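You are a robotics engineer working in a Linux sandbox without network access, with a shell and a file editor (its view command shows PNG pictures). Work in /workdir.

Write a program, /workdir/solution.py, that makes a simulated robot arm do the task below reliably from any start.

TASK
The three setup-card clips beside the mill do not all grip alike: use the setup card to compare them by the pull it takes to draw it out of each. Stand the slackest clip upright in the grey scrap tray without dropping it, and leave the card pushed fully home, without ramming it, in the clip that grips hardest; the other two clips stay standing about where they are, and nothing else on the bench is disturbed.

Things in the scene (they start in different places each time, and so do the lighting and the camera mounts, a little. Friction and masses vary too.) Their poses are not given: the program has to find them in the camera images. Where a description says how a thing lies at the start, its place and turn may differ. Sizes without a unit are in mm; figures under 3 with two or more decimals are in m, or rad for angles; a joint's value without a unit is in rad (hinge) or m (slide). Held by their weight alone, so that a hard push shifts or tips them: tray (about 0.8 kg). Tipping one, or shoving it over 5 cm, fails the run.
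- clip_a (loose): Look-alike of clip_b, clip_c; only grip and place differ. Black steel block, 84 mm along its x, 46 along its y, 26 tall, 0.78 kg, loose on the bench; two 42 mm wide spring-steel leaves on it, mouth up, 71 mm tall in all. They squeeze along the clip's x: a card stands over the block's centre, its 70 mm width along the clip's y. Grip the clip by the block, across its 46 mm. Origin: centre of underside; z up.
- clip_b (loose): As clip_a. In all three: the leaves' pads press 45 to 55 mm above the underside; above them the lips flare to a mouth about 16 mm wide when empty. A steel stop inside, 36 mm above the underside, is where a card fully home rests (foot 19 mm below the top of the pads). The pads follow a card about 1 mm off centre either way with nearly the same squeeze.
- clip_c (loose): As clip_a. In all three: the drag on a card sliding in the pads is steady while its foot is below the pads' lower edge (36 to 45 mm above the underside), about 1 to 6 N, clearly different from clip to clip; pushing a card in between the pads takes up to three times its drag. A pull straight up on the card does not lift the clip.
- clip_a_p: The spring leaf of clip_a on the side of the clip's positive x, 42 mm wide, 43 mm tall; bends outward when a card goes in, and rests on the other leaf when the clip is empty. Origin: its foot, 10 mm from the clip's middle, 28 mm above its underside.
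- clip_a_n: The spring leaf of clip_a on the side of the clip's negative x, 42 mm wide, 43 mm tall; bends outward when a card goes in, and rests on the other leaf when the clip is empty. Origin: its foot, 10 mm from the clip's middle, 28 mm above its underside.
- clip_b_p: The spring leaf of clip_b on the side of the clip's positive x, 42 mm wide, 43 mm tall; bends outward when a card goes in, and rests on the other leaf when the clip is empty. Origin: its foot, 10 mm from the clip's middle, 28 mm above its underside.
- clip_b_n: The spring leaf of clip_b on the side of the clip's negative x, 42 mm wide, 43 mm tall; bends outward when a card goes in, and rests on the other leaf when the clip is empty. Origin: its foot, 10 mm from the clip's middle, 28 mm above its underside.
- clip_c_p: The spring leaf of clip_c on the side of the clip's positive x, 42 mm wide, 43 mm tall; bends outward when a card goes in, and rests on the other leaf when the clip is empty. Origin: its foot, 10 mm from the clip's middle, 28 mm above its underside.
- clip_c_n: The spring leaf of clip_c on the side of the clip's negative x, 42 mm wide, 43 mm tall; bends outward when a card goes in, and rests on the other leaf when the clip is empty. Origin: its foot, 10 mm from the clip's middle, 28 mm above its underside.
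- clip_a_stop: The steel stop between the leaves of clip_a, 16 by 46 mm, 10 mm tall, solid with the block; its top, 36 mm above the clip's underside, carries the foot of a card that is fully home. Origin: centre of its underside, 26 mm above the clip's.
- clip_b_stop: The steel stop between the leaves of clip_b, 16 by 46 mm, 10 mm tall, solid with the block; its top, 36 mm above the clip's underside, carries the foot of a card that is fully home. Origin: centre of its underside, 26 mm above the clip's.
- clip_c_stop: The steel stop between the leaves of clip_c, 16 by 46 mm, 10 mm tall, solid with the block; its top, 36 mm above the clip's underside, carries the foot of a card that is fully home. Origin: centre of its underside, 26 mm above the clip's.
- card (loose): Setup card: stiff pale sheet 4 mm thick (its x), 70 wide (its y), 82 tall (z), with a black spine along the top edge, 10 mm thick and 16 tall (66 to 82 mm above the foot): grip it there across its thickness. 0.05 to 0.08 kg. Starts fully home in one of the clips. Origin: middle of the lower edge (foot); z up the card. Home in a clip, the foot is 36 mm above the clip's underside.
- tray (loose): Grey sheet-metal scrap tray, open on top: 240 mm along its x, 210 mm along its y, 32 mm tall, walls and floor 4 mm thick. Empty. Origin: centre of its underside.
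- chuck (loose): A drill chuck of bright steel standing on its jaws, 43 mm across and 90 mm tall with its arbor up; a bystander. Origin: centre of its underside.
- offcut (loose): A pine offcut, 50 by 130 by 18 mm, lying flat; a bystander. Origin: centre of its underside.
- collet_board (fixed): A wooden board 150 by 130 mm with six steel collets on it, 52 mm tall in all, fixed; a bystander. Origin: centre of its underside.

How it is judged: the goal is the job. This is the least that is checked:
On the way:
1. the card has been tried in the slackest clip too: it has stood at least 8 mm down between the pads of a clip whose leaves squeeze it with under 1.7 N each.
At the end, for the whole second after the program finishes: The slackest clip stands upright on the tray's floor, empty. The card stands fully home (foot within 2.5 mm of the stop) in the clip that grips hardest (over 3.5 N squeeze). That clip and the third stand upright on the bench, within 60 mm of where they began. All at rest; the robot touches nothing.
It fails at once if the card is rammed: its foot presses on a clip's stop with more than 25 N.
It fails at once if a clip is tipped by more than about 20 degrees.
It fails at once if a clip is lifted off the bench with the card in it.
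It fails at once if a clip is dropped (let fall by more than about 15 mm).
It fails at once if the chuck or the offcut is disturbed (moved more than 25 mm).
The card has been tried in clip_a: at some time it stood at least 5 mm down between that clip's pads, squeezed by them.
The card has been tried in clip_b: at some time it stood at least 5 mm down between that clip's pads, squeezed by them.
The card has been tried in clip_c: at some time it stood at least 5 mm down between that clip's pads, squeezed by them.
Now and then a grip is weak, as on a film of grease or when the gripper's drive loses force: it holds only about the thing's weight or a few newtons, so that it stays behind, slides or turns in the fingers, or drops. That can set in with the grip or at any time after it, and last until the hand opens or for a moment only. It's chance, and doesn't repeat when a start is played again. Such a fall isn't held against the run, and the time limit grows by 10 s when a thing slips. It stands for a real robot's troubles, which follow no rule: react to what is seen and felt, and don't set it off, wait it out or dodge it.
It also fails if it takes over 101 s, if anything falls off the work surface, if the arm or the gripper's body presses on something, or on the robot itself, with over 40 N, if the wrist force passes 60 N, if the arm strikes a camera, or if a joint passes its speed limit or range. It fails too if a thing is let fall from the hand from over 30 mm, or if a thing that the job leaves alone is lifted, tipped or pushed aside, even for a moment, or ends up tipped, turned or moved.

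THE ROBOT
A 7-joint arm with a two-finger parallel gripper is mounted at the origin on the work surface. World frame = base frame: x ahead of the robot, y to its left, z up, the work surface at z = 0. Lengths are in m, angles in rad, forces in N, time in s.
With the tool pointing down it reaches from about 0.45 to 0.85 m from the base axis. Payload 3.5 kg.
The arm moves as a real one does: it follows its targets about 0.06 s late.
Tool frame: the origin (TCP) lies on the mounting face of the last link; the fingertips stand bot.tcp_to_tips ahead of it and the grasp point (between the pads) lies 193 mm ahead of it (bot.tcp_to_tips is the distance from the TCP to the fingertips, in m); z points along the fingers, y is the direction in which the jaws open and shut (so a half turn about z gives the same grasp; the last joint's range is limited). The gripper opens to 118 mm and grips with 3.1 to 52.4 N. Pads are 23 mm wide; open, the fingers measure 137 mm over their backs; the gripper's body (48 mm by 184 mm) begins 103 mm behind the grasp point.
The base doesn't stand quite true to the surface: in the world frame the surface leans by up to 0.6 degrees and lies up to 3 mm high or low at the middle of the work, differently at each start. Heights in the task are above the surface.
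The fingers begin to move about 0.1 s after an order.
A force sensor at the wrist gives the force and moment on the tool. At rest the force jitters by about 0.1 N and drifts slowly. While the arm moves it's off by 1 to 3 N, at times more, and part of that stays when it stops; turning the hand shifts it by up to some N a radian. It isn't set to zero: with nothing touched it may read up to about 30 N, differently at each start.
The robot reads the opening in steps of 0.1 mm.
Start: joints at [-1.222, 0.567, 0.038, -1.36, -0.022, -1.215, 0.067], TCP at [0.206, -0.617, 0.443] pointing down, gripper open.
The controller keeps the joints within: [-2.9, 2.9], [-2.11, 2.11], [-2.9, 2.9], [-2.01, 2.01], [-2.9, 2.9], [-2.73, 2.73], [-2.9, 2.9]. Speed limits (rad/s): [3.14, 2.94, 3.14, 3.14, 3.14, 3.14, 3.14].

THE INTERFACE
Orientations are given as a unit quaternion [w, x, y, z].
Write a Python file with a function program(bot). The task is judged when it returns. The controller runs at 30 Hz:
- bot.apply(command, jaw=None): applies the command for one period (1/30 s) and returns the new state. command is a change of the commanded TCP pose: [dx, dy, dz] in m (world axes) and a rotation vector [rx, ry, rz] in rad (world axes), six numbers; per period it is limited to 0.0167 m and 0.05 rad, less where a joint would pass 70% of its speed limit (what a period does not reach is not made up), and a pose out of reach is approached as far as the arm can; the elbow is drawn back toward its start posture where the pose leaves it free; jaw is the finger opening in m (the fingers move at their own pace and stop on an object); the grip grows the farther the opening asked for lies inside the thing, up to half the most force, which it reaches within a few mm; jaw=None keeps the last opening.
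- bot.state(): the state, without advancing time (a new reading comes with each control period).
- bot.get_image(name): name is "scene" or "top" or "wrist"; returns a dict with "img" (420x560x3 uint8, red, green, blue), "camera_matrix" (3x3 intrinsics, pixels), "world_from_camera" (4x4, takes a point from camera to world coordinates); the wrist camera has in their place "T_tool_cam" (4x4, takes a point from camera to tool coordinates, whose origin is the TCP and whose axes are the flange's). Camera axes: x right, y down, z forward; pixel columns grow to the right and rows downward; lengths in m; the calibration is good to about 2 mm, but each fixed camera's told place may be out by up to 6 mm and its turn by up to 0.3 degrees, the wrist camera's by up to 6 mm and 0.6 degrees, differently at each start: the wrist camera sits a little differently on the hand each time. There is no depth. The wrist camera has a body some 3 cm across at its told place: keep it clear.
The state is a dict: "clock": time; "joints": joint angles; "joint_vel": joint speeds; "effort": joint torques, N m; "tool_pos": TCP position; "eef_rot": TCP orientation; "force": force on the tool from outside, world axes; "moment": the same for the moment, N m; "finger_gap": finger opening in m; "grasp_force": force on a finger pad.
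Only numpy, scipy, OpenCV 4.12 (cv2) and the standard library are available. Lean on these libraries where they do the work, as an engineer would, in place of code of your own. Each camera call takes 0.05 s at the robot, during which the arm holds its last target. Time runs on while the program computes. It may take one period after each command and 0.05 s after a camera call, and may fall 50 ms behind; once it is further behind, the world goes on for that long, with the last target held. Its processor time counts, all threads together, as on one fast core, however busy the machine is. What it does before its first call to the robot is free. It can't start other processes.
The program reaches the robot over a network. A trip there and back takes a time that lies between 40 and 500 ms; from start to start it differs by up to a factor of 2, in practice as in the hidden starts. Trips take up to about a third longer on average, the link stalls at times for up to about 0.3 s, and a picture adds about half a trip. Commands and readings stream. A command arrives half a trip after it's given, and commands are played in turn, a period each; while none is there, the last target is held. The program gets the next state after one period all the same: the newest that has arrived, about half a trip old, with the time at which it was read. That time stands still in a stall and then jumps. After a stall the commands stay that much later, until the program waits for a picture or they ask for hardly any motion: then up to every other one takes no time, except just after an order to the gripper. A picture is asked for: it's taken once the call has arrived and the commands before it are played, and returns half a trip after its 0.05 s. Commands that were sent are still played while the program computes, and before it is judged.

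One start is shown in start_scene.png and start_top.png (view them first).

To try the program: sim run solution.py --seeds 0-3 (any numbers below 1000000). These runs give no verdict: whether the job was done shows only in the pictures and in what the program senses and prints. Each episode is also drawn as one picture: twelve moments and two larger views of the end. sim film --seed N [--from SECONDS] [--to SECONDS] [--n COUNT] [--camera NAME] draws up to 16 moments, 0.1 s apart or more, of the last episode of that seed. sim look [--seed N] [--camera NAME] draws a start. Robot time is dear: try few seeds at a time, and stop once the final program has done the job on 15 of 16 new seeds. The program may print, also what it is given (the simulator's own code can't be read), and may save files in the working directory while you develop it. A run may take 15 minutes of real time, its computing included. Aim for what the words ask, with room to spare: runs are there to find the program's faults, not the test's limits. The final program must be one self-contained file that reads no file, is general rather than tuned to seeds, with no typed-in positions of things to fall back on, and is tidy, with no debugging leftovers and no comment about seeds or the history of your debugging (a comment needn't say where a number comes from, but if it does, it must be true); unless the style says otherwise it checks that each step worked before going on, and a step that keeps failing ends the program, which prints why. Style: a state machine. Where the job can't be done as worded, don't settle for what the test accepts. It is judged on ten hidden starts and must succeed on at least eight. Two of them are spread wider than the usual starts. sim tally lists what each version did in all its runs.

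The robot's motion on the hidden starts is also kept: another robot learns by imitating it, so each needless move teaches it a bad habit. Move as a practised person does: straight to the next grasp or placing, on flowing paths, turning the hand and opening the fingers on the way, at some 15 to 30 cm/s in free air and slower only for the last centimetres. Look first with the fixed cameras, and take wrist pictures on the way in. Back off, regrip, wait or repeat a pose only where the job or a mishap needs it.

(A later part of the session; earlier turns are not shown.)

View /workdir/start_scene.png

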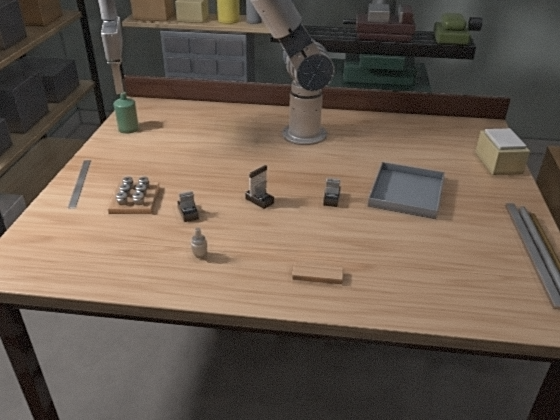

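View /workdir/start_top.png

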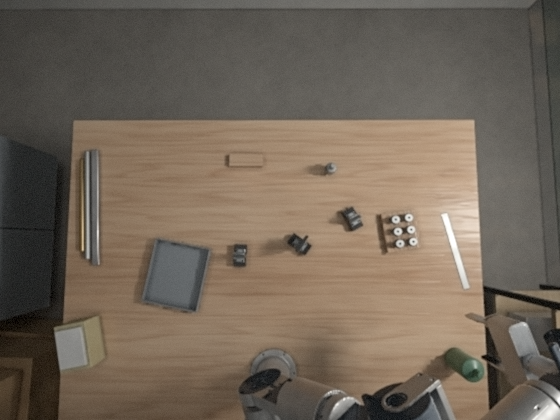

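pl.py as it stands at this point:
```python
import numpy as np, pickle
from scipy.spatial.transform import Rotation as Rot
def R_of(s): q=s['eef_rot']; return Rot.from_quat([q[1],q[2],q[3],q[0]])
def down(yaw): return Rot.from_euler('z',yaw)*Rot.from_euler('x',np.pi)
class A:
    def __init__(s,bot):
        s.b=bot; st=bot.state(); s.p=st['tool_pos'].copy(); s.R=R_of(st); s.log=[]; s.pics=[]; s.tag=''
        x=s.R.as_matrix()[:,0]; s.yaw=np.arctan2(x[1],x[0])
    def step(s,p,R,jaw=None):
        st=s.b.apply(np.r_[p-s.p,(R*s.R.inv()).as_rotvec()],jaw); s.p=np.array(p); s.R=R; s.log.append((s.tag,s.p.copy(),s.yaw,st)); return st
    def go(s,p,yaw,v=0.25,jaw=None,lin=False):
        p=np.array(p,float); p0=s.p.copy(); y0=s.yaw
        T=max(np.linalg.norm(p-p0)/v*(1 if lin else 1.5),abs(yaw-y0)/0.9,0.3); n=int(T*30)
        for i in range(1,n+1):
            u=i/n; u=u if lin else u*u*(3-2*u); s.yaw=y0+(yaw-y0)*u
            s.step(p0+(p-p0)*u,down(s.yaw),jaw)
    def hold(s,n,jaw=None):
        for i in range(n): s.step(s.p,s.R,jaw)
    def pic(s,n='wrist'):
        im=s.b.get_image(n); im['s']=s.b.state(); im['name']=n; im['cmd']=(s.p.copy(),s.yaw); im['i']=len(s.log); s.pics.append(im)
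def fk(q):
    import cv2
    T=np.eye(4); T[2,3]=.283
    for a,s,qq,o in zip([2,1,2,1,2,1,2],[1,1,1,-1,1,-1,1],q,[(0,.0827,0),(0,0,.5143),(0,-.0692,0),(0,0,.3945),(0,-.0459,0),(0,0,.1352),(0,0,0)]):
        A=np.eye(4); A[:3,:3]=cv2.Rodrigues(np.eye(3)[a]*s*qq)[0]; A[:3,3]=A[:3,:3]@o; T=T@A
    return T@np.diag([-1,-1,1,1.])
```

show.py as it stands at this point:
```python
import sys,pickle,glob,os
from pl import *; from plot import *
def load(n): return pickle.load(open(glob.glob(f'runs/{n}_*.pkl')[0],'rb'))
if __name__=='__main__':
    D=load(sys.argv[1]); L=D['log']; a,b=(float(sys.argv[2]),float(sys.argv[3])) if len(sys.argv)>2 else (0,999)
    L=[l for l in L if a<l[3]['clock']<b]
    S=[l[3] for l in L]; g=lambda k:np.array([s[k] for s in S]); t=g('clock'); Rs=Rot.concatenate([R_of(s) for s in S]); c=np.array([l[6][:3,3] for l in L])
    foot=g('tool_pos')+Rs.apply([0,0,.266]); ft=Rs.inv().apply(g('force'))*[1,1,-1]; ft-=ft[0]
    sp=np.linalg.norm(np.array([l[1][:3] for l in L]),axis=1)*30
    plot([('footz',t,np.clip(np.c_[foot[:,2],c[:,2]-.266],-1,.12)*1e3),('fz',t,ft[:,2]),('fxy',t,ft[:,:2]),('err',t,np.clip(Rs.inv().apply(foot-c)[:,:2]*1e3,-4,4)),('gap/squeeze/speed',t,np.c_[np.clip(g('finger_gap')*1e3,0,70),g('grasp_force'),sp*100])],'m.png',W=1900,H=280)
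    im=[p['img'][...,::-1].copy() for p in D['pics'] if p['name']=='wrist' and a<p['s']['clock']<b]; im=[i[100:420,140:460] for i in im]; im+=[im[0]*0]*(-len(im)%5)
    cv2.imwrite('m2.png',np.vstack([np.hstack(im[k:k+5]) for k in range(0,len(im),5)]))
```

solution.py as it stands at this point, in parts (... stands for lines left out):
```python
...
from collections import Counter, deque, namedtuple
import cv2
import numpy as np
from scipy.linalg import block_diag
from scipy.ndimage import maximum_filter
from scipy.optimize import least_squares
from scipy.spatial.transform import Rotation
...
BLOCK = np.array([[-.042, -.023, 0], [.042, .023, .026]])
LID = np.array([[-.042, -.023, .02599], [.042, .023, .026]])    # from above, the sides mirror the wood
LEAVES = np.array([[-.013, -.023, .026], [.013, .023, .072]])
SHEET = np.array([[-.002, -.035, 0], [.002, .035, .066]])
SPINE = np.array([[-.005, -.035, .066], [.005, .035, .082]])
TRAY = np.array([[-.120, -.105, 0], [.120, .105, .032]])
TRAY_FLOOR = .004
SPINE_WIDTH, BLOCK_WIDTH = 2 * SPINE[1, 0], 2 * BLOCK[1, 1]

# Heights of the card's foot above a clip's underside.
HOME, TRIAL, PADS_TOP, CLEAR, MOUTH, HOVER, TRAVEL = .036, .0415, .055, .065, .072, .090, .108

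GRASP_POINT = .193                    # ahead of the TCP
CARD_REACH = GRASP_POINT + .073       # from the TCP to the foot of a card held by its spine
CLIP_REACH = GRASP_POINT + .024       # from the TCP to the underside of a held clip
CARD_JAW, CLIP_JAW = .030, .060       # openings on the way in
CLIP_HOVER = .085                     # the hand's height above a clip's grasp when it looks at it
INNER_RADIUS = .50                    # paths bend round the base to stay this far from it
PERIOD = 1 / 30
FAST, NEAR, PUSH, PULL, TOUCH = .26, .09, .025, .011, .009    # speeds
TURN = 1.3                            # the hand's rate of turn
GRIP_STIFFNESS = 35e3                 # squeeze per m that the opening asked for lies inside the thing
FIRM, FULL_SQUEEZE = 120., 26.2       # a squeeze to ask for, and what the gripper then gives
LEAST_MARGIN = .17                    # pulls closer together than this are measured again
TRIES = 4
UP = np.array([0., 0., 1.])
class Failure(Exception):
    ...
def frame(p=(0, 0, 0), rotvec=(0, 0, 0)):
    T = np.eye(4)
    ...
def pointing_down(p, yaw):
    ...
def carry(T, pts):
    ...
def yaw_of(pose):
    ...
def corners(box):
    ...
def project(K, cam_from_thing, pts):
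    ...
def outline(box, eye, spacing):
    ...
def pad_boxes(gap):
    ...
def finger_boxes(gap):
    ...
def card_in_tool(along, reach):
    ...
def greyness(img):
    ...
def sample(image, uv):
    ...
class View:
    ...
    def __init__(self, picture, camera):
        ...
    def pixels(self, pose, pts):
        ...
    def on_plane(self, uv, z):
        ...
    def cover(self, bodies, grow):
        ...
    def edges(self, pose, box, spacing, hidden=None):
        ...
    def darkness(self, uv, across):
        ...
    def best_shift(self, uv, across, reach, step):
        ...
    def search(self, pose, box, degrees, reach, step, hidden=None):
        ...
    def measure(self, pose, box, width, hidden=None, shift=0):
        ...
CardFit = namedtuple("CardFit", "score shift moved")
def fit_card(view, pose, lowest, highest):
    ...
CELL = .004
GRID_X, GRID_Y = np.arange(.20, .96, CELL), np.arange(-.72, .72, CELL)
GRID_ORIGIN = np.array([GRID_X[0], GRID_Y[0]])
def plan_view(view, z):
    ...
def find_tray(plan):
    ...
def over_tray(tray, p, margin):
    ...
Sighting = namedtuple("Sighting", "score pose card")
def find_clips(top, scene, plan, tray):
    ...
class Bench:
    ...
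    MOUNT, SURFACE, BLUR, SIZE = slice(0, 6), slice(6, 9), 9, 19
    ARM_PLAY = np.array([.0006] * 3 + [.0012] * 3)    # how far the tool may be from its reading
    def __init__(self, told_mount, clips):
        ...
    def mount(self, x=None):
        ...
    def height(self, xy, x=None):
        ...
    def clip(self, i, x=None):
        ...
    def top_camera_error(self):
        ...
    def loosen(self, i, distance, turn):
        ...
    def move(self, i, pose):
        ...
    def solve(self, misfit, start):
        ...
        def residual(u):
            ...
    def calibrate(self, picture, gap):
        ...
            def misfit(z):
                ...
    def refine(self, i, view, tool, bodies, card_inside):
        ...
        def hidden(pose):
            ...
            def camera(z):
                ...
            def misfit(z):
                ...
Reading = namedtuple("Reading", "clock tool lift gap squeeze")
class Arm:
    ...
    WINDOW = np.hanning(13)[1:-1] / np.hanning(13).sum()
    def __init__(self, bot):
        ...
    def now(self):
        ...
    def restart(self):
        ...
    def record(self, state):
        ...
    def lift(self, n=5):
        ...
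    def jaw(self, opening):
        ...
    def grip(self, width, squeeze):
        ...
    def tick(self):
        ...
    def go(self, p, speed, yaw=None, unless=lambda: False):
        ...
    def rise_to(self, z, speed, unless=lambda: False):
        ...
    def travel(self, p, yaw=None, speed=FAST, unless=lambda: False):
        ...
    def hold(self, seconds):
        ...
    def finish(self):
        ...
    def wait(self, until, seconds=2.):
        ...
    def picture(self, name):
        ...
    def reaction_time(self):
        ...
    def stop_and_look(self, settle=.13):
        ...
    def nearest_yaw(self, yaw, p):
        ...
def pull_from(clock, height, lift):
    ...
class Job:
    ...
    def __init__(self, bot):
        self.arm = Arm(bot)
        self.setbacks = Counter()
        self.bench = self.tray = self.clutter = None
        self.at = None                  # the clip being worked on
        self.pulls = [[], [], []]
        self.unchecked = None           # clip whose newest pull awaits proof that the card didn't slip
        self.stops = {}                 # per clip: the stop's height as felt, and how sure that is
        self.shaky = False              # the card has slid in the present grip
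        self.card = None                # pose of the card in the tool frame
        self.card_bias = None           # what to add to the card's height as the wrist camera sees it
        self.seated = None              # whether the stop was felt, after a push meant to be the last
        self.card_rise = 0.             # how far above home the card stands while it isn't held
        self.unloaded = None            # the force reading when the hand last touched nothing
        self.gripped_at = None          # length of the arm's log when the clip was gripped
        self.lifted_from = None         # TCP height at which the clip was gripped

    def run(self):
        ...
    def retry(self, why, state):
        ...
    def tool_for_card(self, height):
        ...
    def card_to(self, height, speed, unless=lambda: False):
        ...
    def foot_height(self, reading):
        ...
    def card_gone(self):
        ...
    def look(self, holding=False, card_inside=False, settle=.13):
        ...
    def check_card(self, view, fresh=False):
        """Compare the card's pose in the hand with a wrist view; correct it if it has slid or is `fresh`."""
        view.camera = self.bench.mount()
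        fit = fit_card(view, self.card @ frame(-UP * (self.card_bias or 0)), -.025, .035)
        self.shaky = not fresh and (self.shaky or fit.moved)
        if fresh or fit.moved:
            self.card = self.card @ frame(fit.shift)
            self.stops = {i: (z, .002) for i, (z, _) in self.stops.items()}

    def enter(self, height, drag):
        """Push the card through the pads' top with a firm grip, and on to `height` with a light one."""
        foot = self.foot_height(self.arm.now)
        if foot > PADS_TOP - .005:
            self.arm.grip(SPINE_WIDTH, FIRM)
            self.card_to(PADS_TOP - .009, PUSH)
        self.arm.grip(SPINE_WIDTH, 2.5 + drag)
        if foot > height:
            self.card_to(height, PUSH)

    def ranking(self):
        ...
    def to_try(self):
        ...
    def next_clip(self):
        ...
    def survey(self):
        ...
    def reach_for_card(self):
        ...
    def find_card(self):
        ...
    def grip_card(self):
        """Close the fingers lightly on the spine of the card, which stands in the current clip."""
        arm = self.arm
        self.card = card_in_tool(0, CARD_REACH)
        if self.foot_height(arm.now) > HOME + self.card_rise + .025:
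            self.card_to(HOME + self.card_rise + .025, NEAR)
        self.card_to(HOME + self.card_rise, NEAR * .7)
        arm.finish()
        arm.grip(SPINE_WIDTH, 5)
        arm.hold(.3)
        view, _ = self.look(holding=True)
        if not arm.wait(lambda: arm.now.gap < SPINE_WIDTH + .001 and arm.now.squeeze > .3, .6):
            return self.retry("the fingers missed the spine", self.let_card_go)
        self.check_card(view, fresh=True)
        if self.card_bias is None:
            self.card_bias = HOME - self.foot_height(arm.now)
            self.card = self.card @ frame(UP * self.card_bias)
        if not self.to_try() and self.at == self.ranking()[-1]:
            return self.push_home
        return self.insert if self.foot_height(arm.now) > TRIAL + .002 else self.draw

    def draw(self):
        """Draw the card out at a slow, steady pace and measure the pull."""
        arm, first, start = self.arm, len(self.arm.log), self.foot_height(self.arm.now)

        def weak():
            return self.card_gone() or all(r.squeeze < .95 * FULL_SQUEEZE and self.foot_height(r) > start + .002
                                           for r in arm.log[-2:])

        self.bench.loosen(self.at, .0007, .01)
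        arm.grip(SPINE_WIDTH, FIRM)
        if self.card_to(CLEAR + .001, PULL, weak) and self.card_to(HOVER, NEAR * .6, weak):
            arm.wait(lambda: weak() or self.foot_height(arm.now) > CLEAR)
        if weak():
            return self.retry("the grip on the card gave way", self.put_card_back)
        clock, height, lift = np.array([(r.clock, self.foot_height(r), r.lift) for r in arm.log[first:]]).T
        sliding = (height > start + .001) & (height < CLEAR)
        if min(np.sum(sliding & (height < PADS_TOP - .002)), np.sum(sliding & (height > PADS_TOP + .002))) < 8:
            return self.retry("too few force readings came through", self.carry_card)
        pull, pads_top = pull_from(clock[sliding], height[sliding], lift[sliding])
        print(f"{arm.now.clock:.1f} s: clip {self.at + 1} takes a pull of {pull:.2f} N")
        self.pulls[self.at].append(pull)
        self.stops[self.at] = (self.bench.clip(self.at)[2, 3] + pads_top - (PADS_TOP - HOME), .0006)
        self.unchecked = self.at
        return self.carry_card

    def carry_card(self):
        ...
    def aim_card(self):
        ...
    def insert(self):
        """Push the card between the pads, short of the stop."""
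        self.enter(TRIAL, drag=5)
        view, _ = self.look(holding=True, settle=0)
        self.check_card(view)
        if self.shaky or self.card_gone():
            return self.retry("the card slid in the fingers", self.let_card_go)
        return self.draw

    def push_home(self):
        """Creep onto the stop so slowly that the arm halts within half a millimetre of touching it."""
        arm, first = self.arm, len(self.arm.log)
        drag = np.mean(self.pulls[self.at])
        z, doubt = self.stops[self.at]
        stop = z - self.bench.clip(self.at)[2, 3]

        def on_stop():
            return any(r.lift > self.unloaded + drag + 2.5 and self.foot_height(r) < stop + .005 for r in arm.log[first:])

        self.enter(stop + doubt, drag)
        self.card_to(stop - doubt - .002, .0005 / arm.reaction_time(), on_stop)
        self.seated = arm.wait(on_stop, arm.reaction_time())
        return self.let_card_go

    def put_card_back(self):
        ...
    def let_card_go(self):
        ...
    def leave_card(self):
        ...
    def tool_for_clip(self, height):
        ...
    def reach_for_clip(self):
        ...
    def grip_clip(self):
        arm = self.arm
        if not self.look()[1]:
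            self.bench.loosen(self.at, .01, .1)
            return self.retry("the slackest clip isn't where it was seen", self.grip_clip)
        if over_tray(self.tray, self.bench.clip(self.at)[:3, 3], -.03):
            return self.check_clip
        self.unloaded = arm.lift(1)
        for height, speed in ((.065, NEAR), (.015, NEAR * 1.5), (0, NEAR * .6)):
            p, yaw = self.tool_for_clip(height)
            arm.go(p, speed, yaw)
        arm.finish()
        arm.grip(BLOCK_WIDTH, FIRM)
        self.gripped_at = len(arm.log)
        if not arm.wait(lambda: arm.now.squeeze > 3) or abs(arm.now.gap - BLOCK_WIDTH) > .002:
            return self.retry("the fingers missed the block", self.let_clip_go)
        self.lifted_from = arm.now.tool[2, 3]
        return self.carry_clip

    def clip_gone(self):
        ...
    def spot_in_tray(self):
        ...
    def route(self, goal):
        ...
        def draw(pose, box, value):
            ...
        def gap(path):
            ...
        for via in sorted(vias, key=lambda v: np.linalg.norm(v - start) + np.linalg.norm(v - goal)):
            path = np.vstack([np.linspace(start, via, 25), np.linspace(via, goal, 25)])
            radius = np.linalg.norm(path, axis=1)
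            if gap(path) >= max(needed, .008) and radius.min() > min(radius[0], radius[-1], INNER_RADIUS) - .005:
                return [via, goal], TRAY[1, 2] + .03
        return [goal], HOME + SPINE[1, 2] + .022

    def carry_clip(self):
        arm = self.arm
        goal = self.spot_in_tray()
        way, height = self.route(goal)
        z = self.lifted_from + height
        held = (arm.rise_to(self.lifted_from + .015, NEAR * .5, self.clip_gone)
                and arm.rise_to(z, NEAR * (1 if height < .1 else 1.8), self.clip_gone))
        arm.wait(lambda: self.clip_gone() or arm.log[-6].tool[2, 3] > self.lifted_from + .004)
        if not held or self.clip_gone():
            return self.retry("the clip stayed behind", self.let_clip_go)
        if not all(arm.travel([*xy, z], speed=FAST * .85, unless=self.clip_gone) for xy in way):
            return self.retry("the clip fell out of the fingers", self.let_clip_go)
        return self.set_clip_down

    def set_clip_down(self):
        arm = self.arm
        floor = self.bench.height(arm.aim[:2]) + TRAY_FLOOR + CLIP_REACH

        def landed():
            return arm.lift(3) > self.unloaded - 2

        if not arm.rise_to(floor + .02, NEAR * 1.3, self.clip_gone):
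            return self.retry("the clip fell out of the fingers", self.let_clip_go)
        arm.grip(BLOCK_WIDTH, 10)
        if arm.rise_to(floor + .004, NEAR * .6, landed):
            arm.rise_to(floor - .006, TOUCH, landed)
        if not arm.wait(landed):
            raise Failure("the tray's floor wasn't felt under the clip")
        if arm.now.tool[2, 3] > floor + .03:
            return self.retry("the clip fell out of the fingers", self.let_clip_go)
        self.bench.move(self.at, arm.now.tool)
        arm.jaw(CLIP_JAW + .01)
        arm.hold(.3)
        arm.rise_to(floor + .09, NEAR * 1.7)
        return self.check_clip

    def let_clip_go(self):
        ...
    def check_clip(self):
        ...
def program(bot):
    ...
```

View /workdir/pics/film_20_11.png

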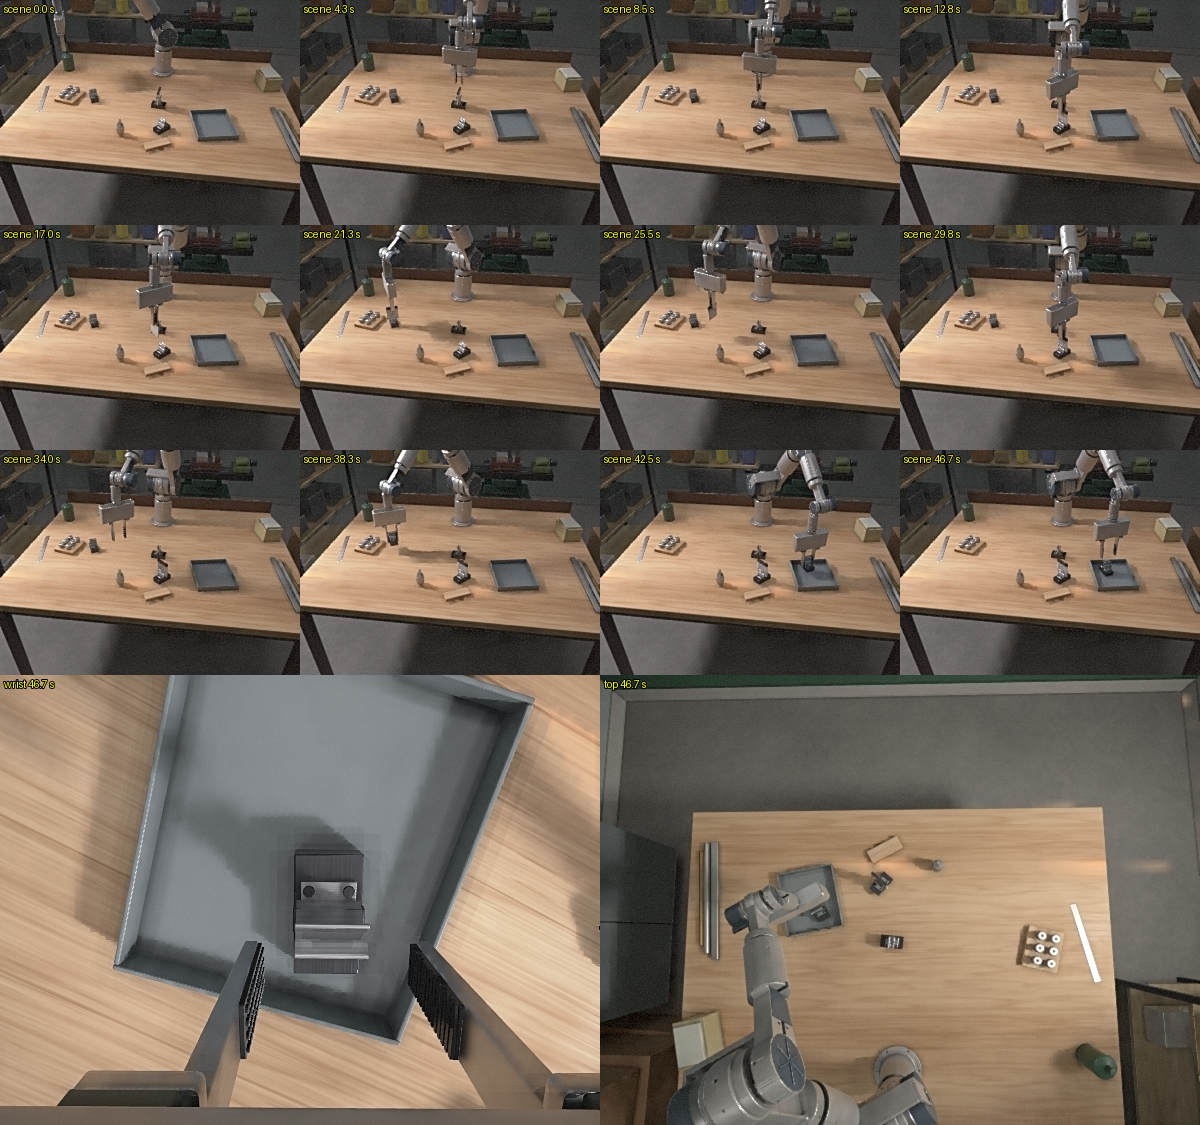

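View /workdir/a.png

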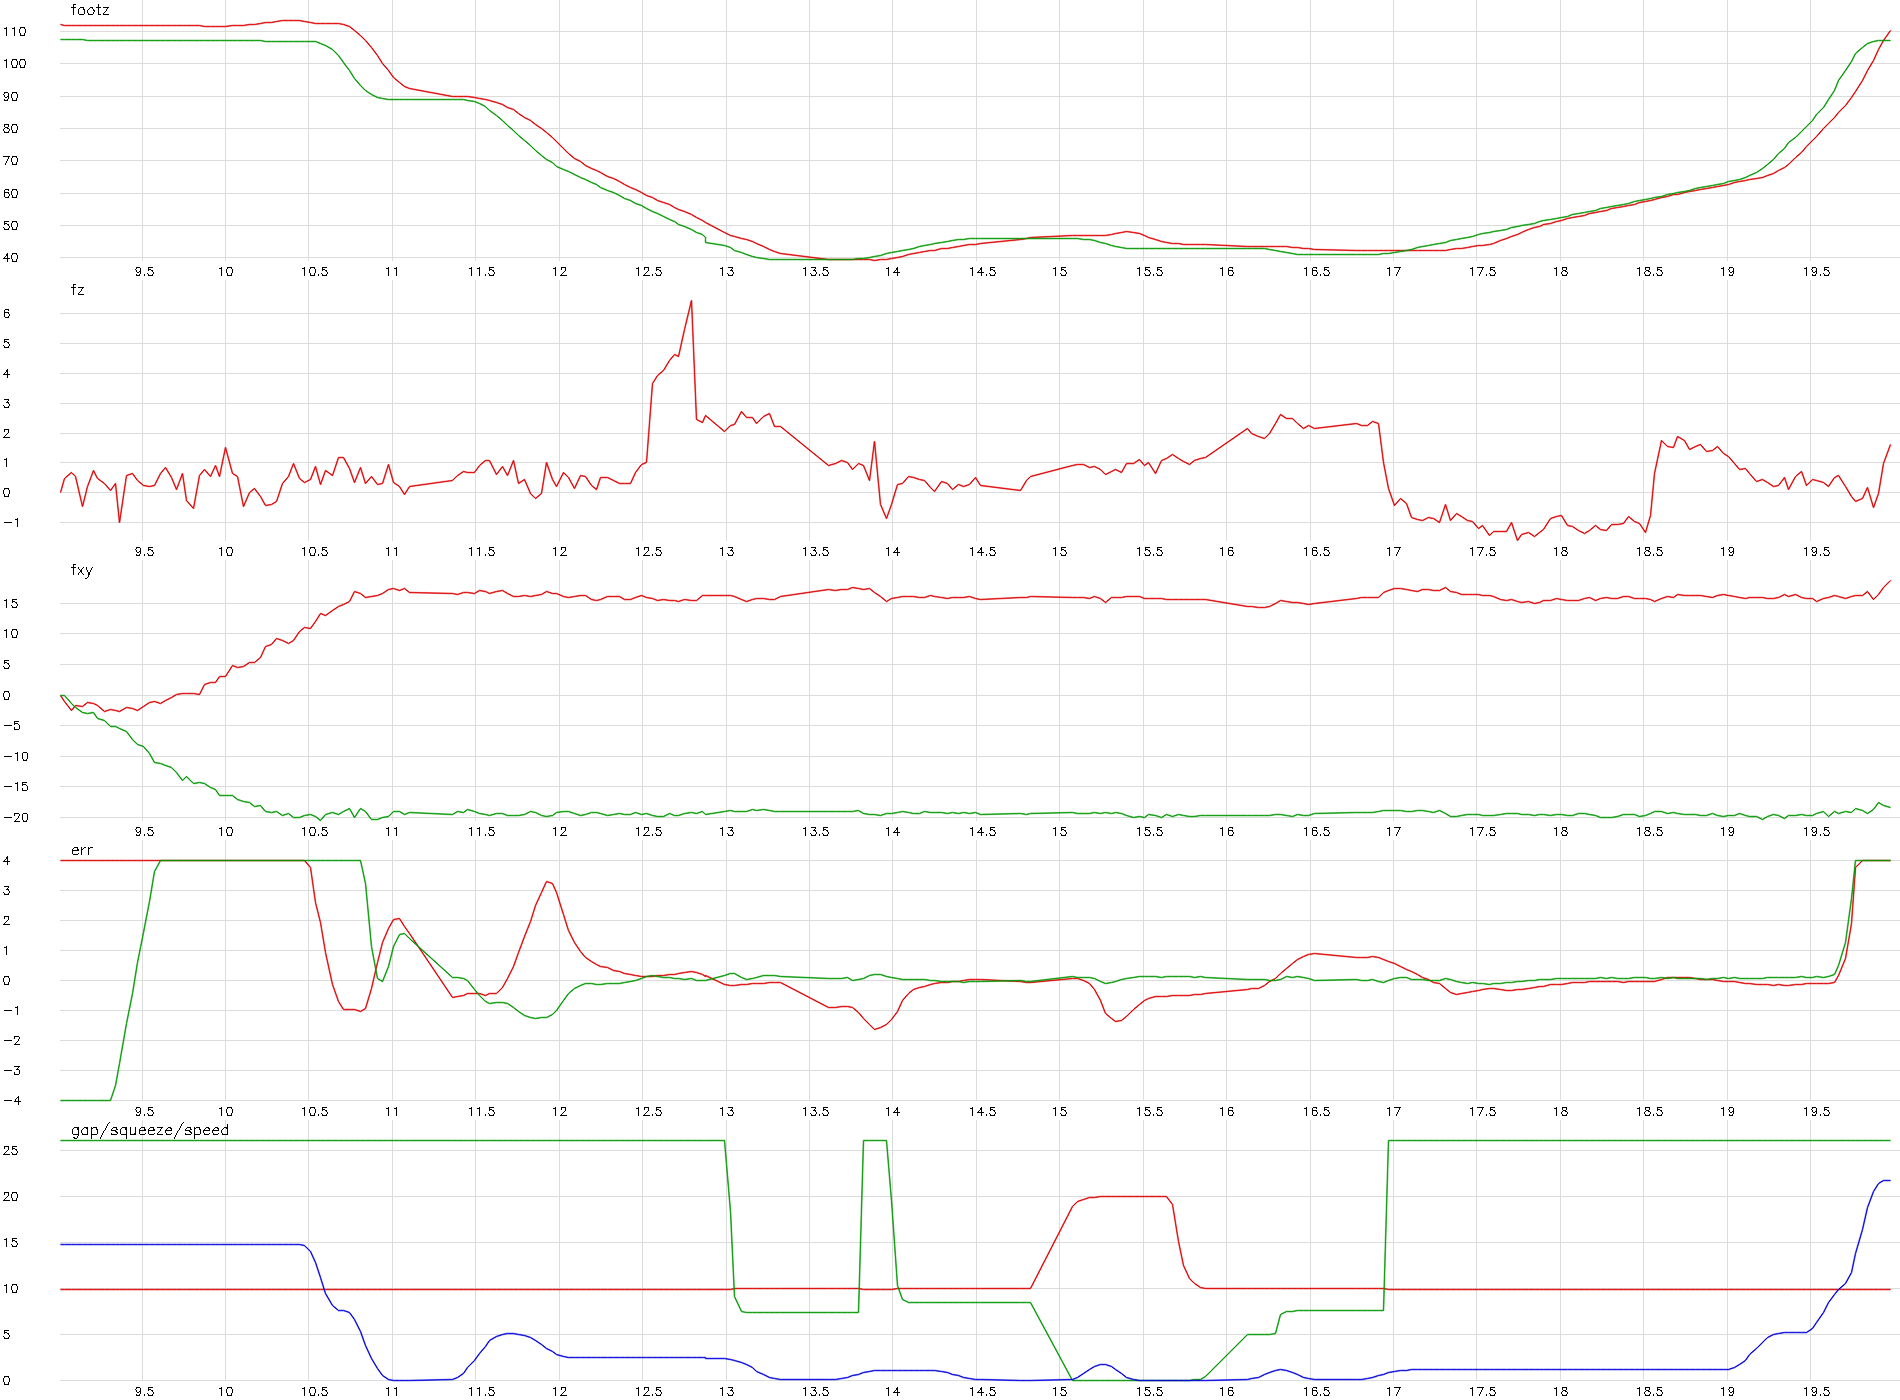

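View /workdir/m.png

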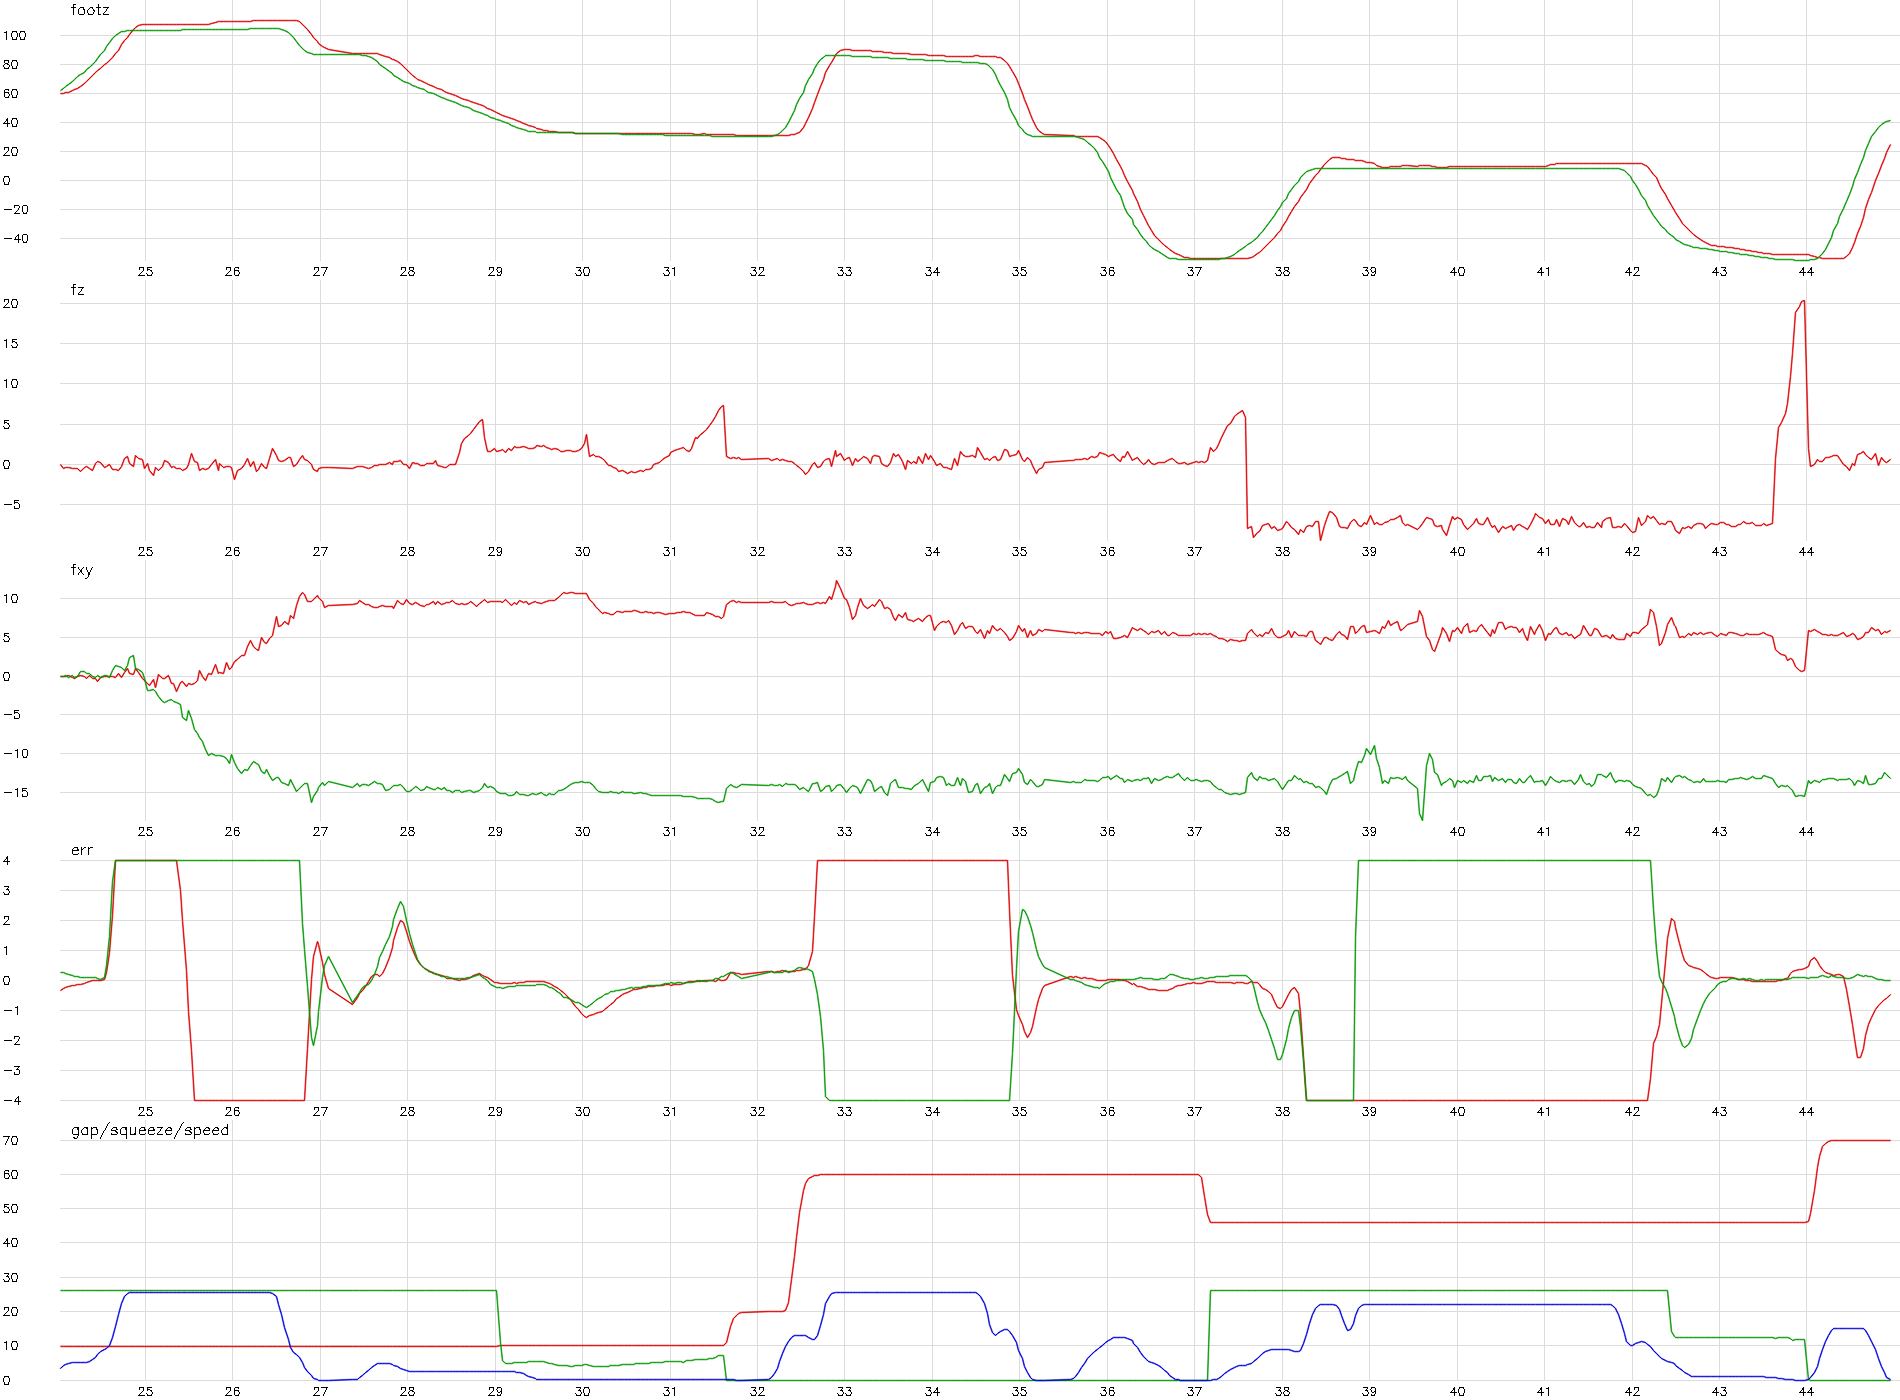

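```bash
cd /workdir; python3 - <<'E'
s=open('solution.py').read()
def cut(a,b,new=''):
    global s
    i=s.index(a); j=s.index(b,i); s=s[:i]+new+s[j:]
def rep(a,b):
    global s
    assert a in s,a
    s=s.replace(a,b)
rep(".036, .0415, .055",".036, .042, .055")
rep("        self.stops = {}                 # per clip: the stop's height as felt, and how sure that is\n","        self.stops = {}                 # per clip: the stop's height, from where the pull was felt to end\n        self.first_hold = True          # the card is held as it was first gripped, so its foot is known well\n")
rep("            self.stops = {i: (z, .002) for i, (z, _) in self.stops.items()}\n","            self.first_hold = self.card_bias is None\n")
rep("self.stops[self.at] = (self.bench.clip(self.at)[2, 3] + pads_top - (PADS_TOP - HOME), .0006)","self.stops[self.at] = self.bench.clip(self.at)[2, 3] + pads_top - (PADS_TOP - HOME)")
rep("""        z, doubt = self.stops[self.at]
        stop = z - self.bench.clip(self.at)[2, 3]
""","""        stop = self.stops[self.at] - self.bench.clip(self.at)[2, 3]
        doubt = .0005 if self.first_hold else .002
""")
rep("        self.enter(TRIAL, drag=5)\n","        if self.first_hold:\n            self.card_to(TRIAL, PUSH)\n        else:\n            self.enter(TRIAL, drag=5)\n")
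rep("        arm.grip(SPINE_WIDTH, 5)\n","        arm.grip(SPINE_WIDTH, 6)\n")
rep("""        arm.grip(SPINE_WIDTH, FIRM)
        if self.card_to(CLEAR""","""        self.card_to(start + .004, PULL)    # the arm may dip as it reverses, so the grip is firmed only now
        arm.grip(SPINE_WIDTH, FIRM)
        if self.card_to(CLEAR""")
rep("> start + .002\n","> start + .006\n")
rep("arm.grip(BLOCK_WIDTH, FIRM)","arm.grip(BLOCK_WIDTH, 15)")
cut("        if not arm.rise_to(floor + .02","        if not arm.wait(landed)","""        for height, speed in ((.02, NEAR * 1.3), (.003, NEAR * .6), (-.006, TOUCH)):
            if not arm.rise_to(floor + height, speed, landed):
                break
""")
open('solution.py','w').write(s)
E
cat > t12.py <<'E'
from pl import *; from scipy.optimize import minimize
for z in (.21,.30):
  for lim in (.6,.9,1.3):
    def con(q): T=fk(q); return [T[2,3]-z,T[0,2],T[1,2]]
    r=minimize(lambda q:np.hypot(*fk(q)[:2,3]),[0,.6,-.4,-2,.5,-.6,0],bounds=[(-1,1),(-2,2),(-lim,lim),(-2.0,2),(-2.9,2.9),(-2.7,2.7),(0,0)],constraints=dict(type='eq',fun=con)); print(z,lim,round(r.fun,3),r.x.round(2))
from show import *; import solution as S
ims=[]
for n in range(3,17):
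    D=load(n); p=D['pics'][0]; v=S.View(p,p['world_from_camera']); im=cv2.resize(S.plan_view(v,.03)[...,::-1],None,fx=2,fy=2)
    q=np.array([l[3]['tool_pos'] for l in D['log'] if l[0] in('carry_clip','set_clip_down')])
    cv2.polylines(im,[((q[:,:2]-S.GRID_ORIGIN)/S.CELL*2)[:,::-1].astype(np.int32)],False,(0,255,0) if np.ptp(q[:,2])<.1 else (0,0,255)); ims.append(im[30:330,130:660][::-1,::-1])
ims+=[ims[0]*0]*(-len(ims)%3); cv2.imwrite('m.png',np.vstack([np.hstack(ims[k:k+3]) for k in range(0,len(ims),3)]))
E
python3 t12.py
```

View /workdir/m.png

```text
0.21 0.6 0.434 [ 0.    0.79 -0.6  -2.    0.8  -0.6   0.  ]
0.21 0.9 0.414 [ 0.02  0.96 -0.9  -2.    1.12 -0.79  0.  ]
0.21 1.3 0.402 [ 0.03  1.31 -1.3  -2.    1.43 -1.22  0.  ]
0.3 0.6 0.424 [-0.    0.58 -0.6  -2.    0.5  -0.71  0.  ]
0.3 0.9 0.401 [-0.    0.72 -0.9  -2.    0.79 -0.82  0.  ]
0.3 1.3 0.383 [ 0.01  1.04 -1.3  -2.    1.16 -1.14  0.  ]
```

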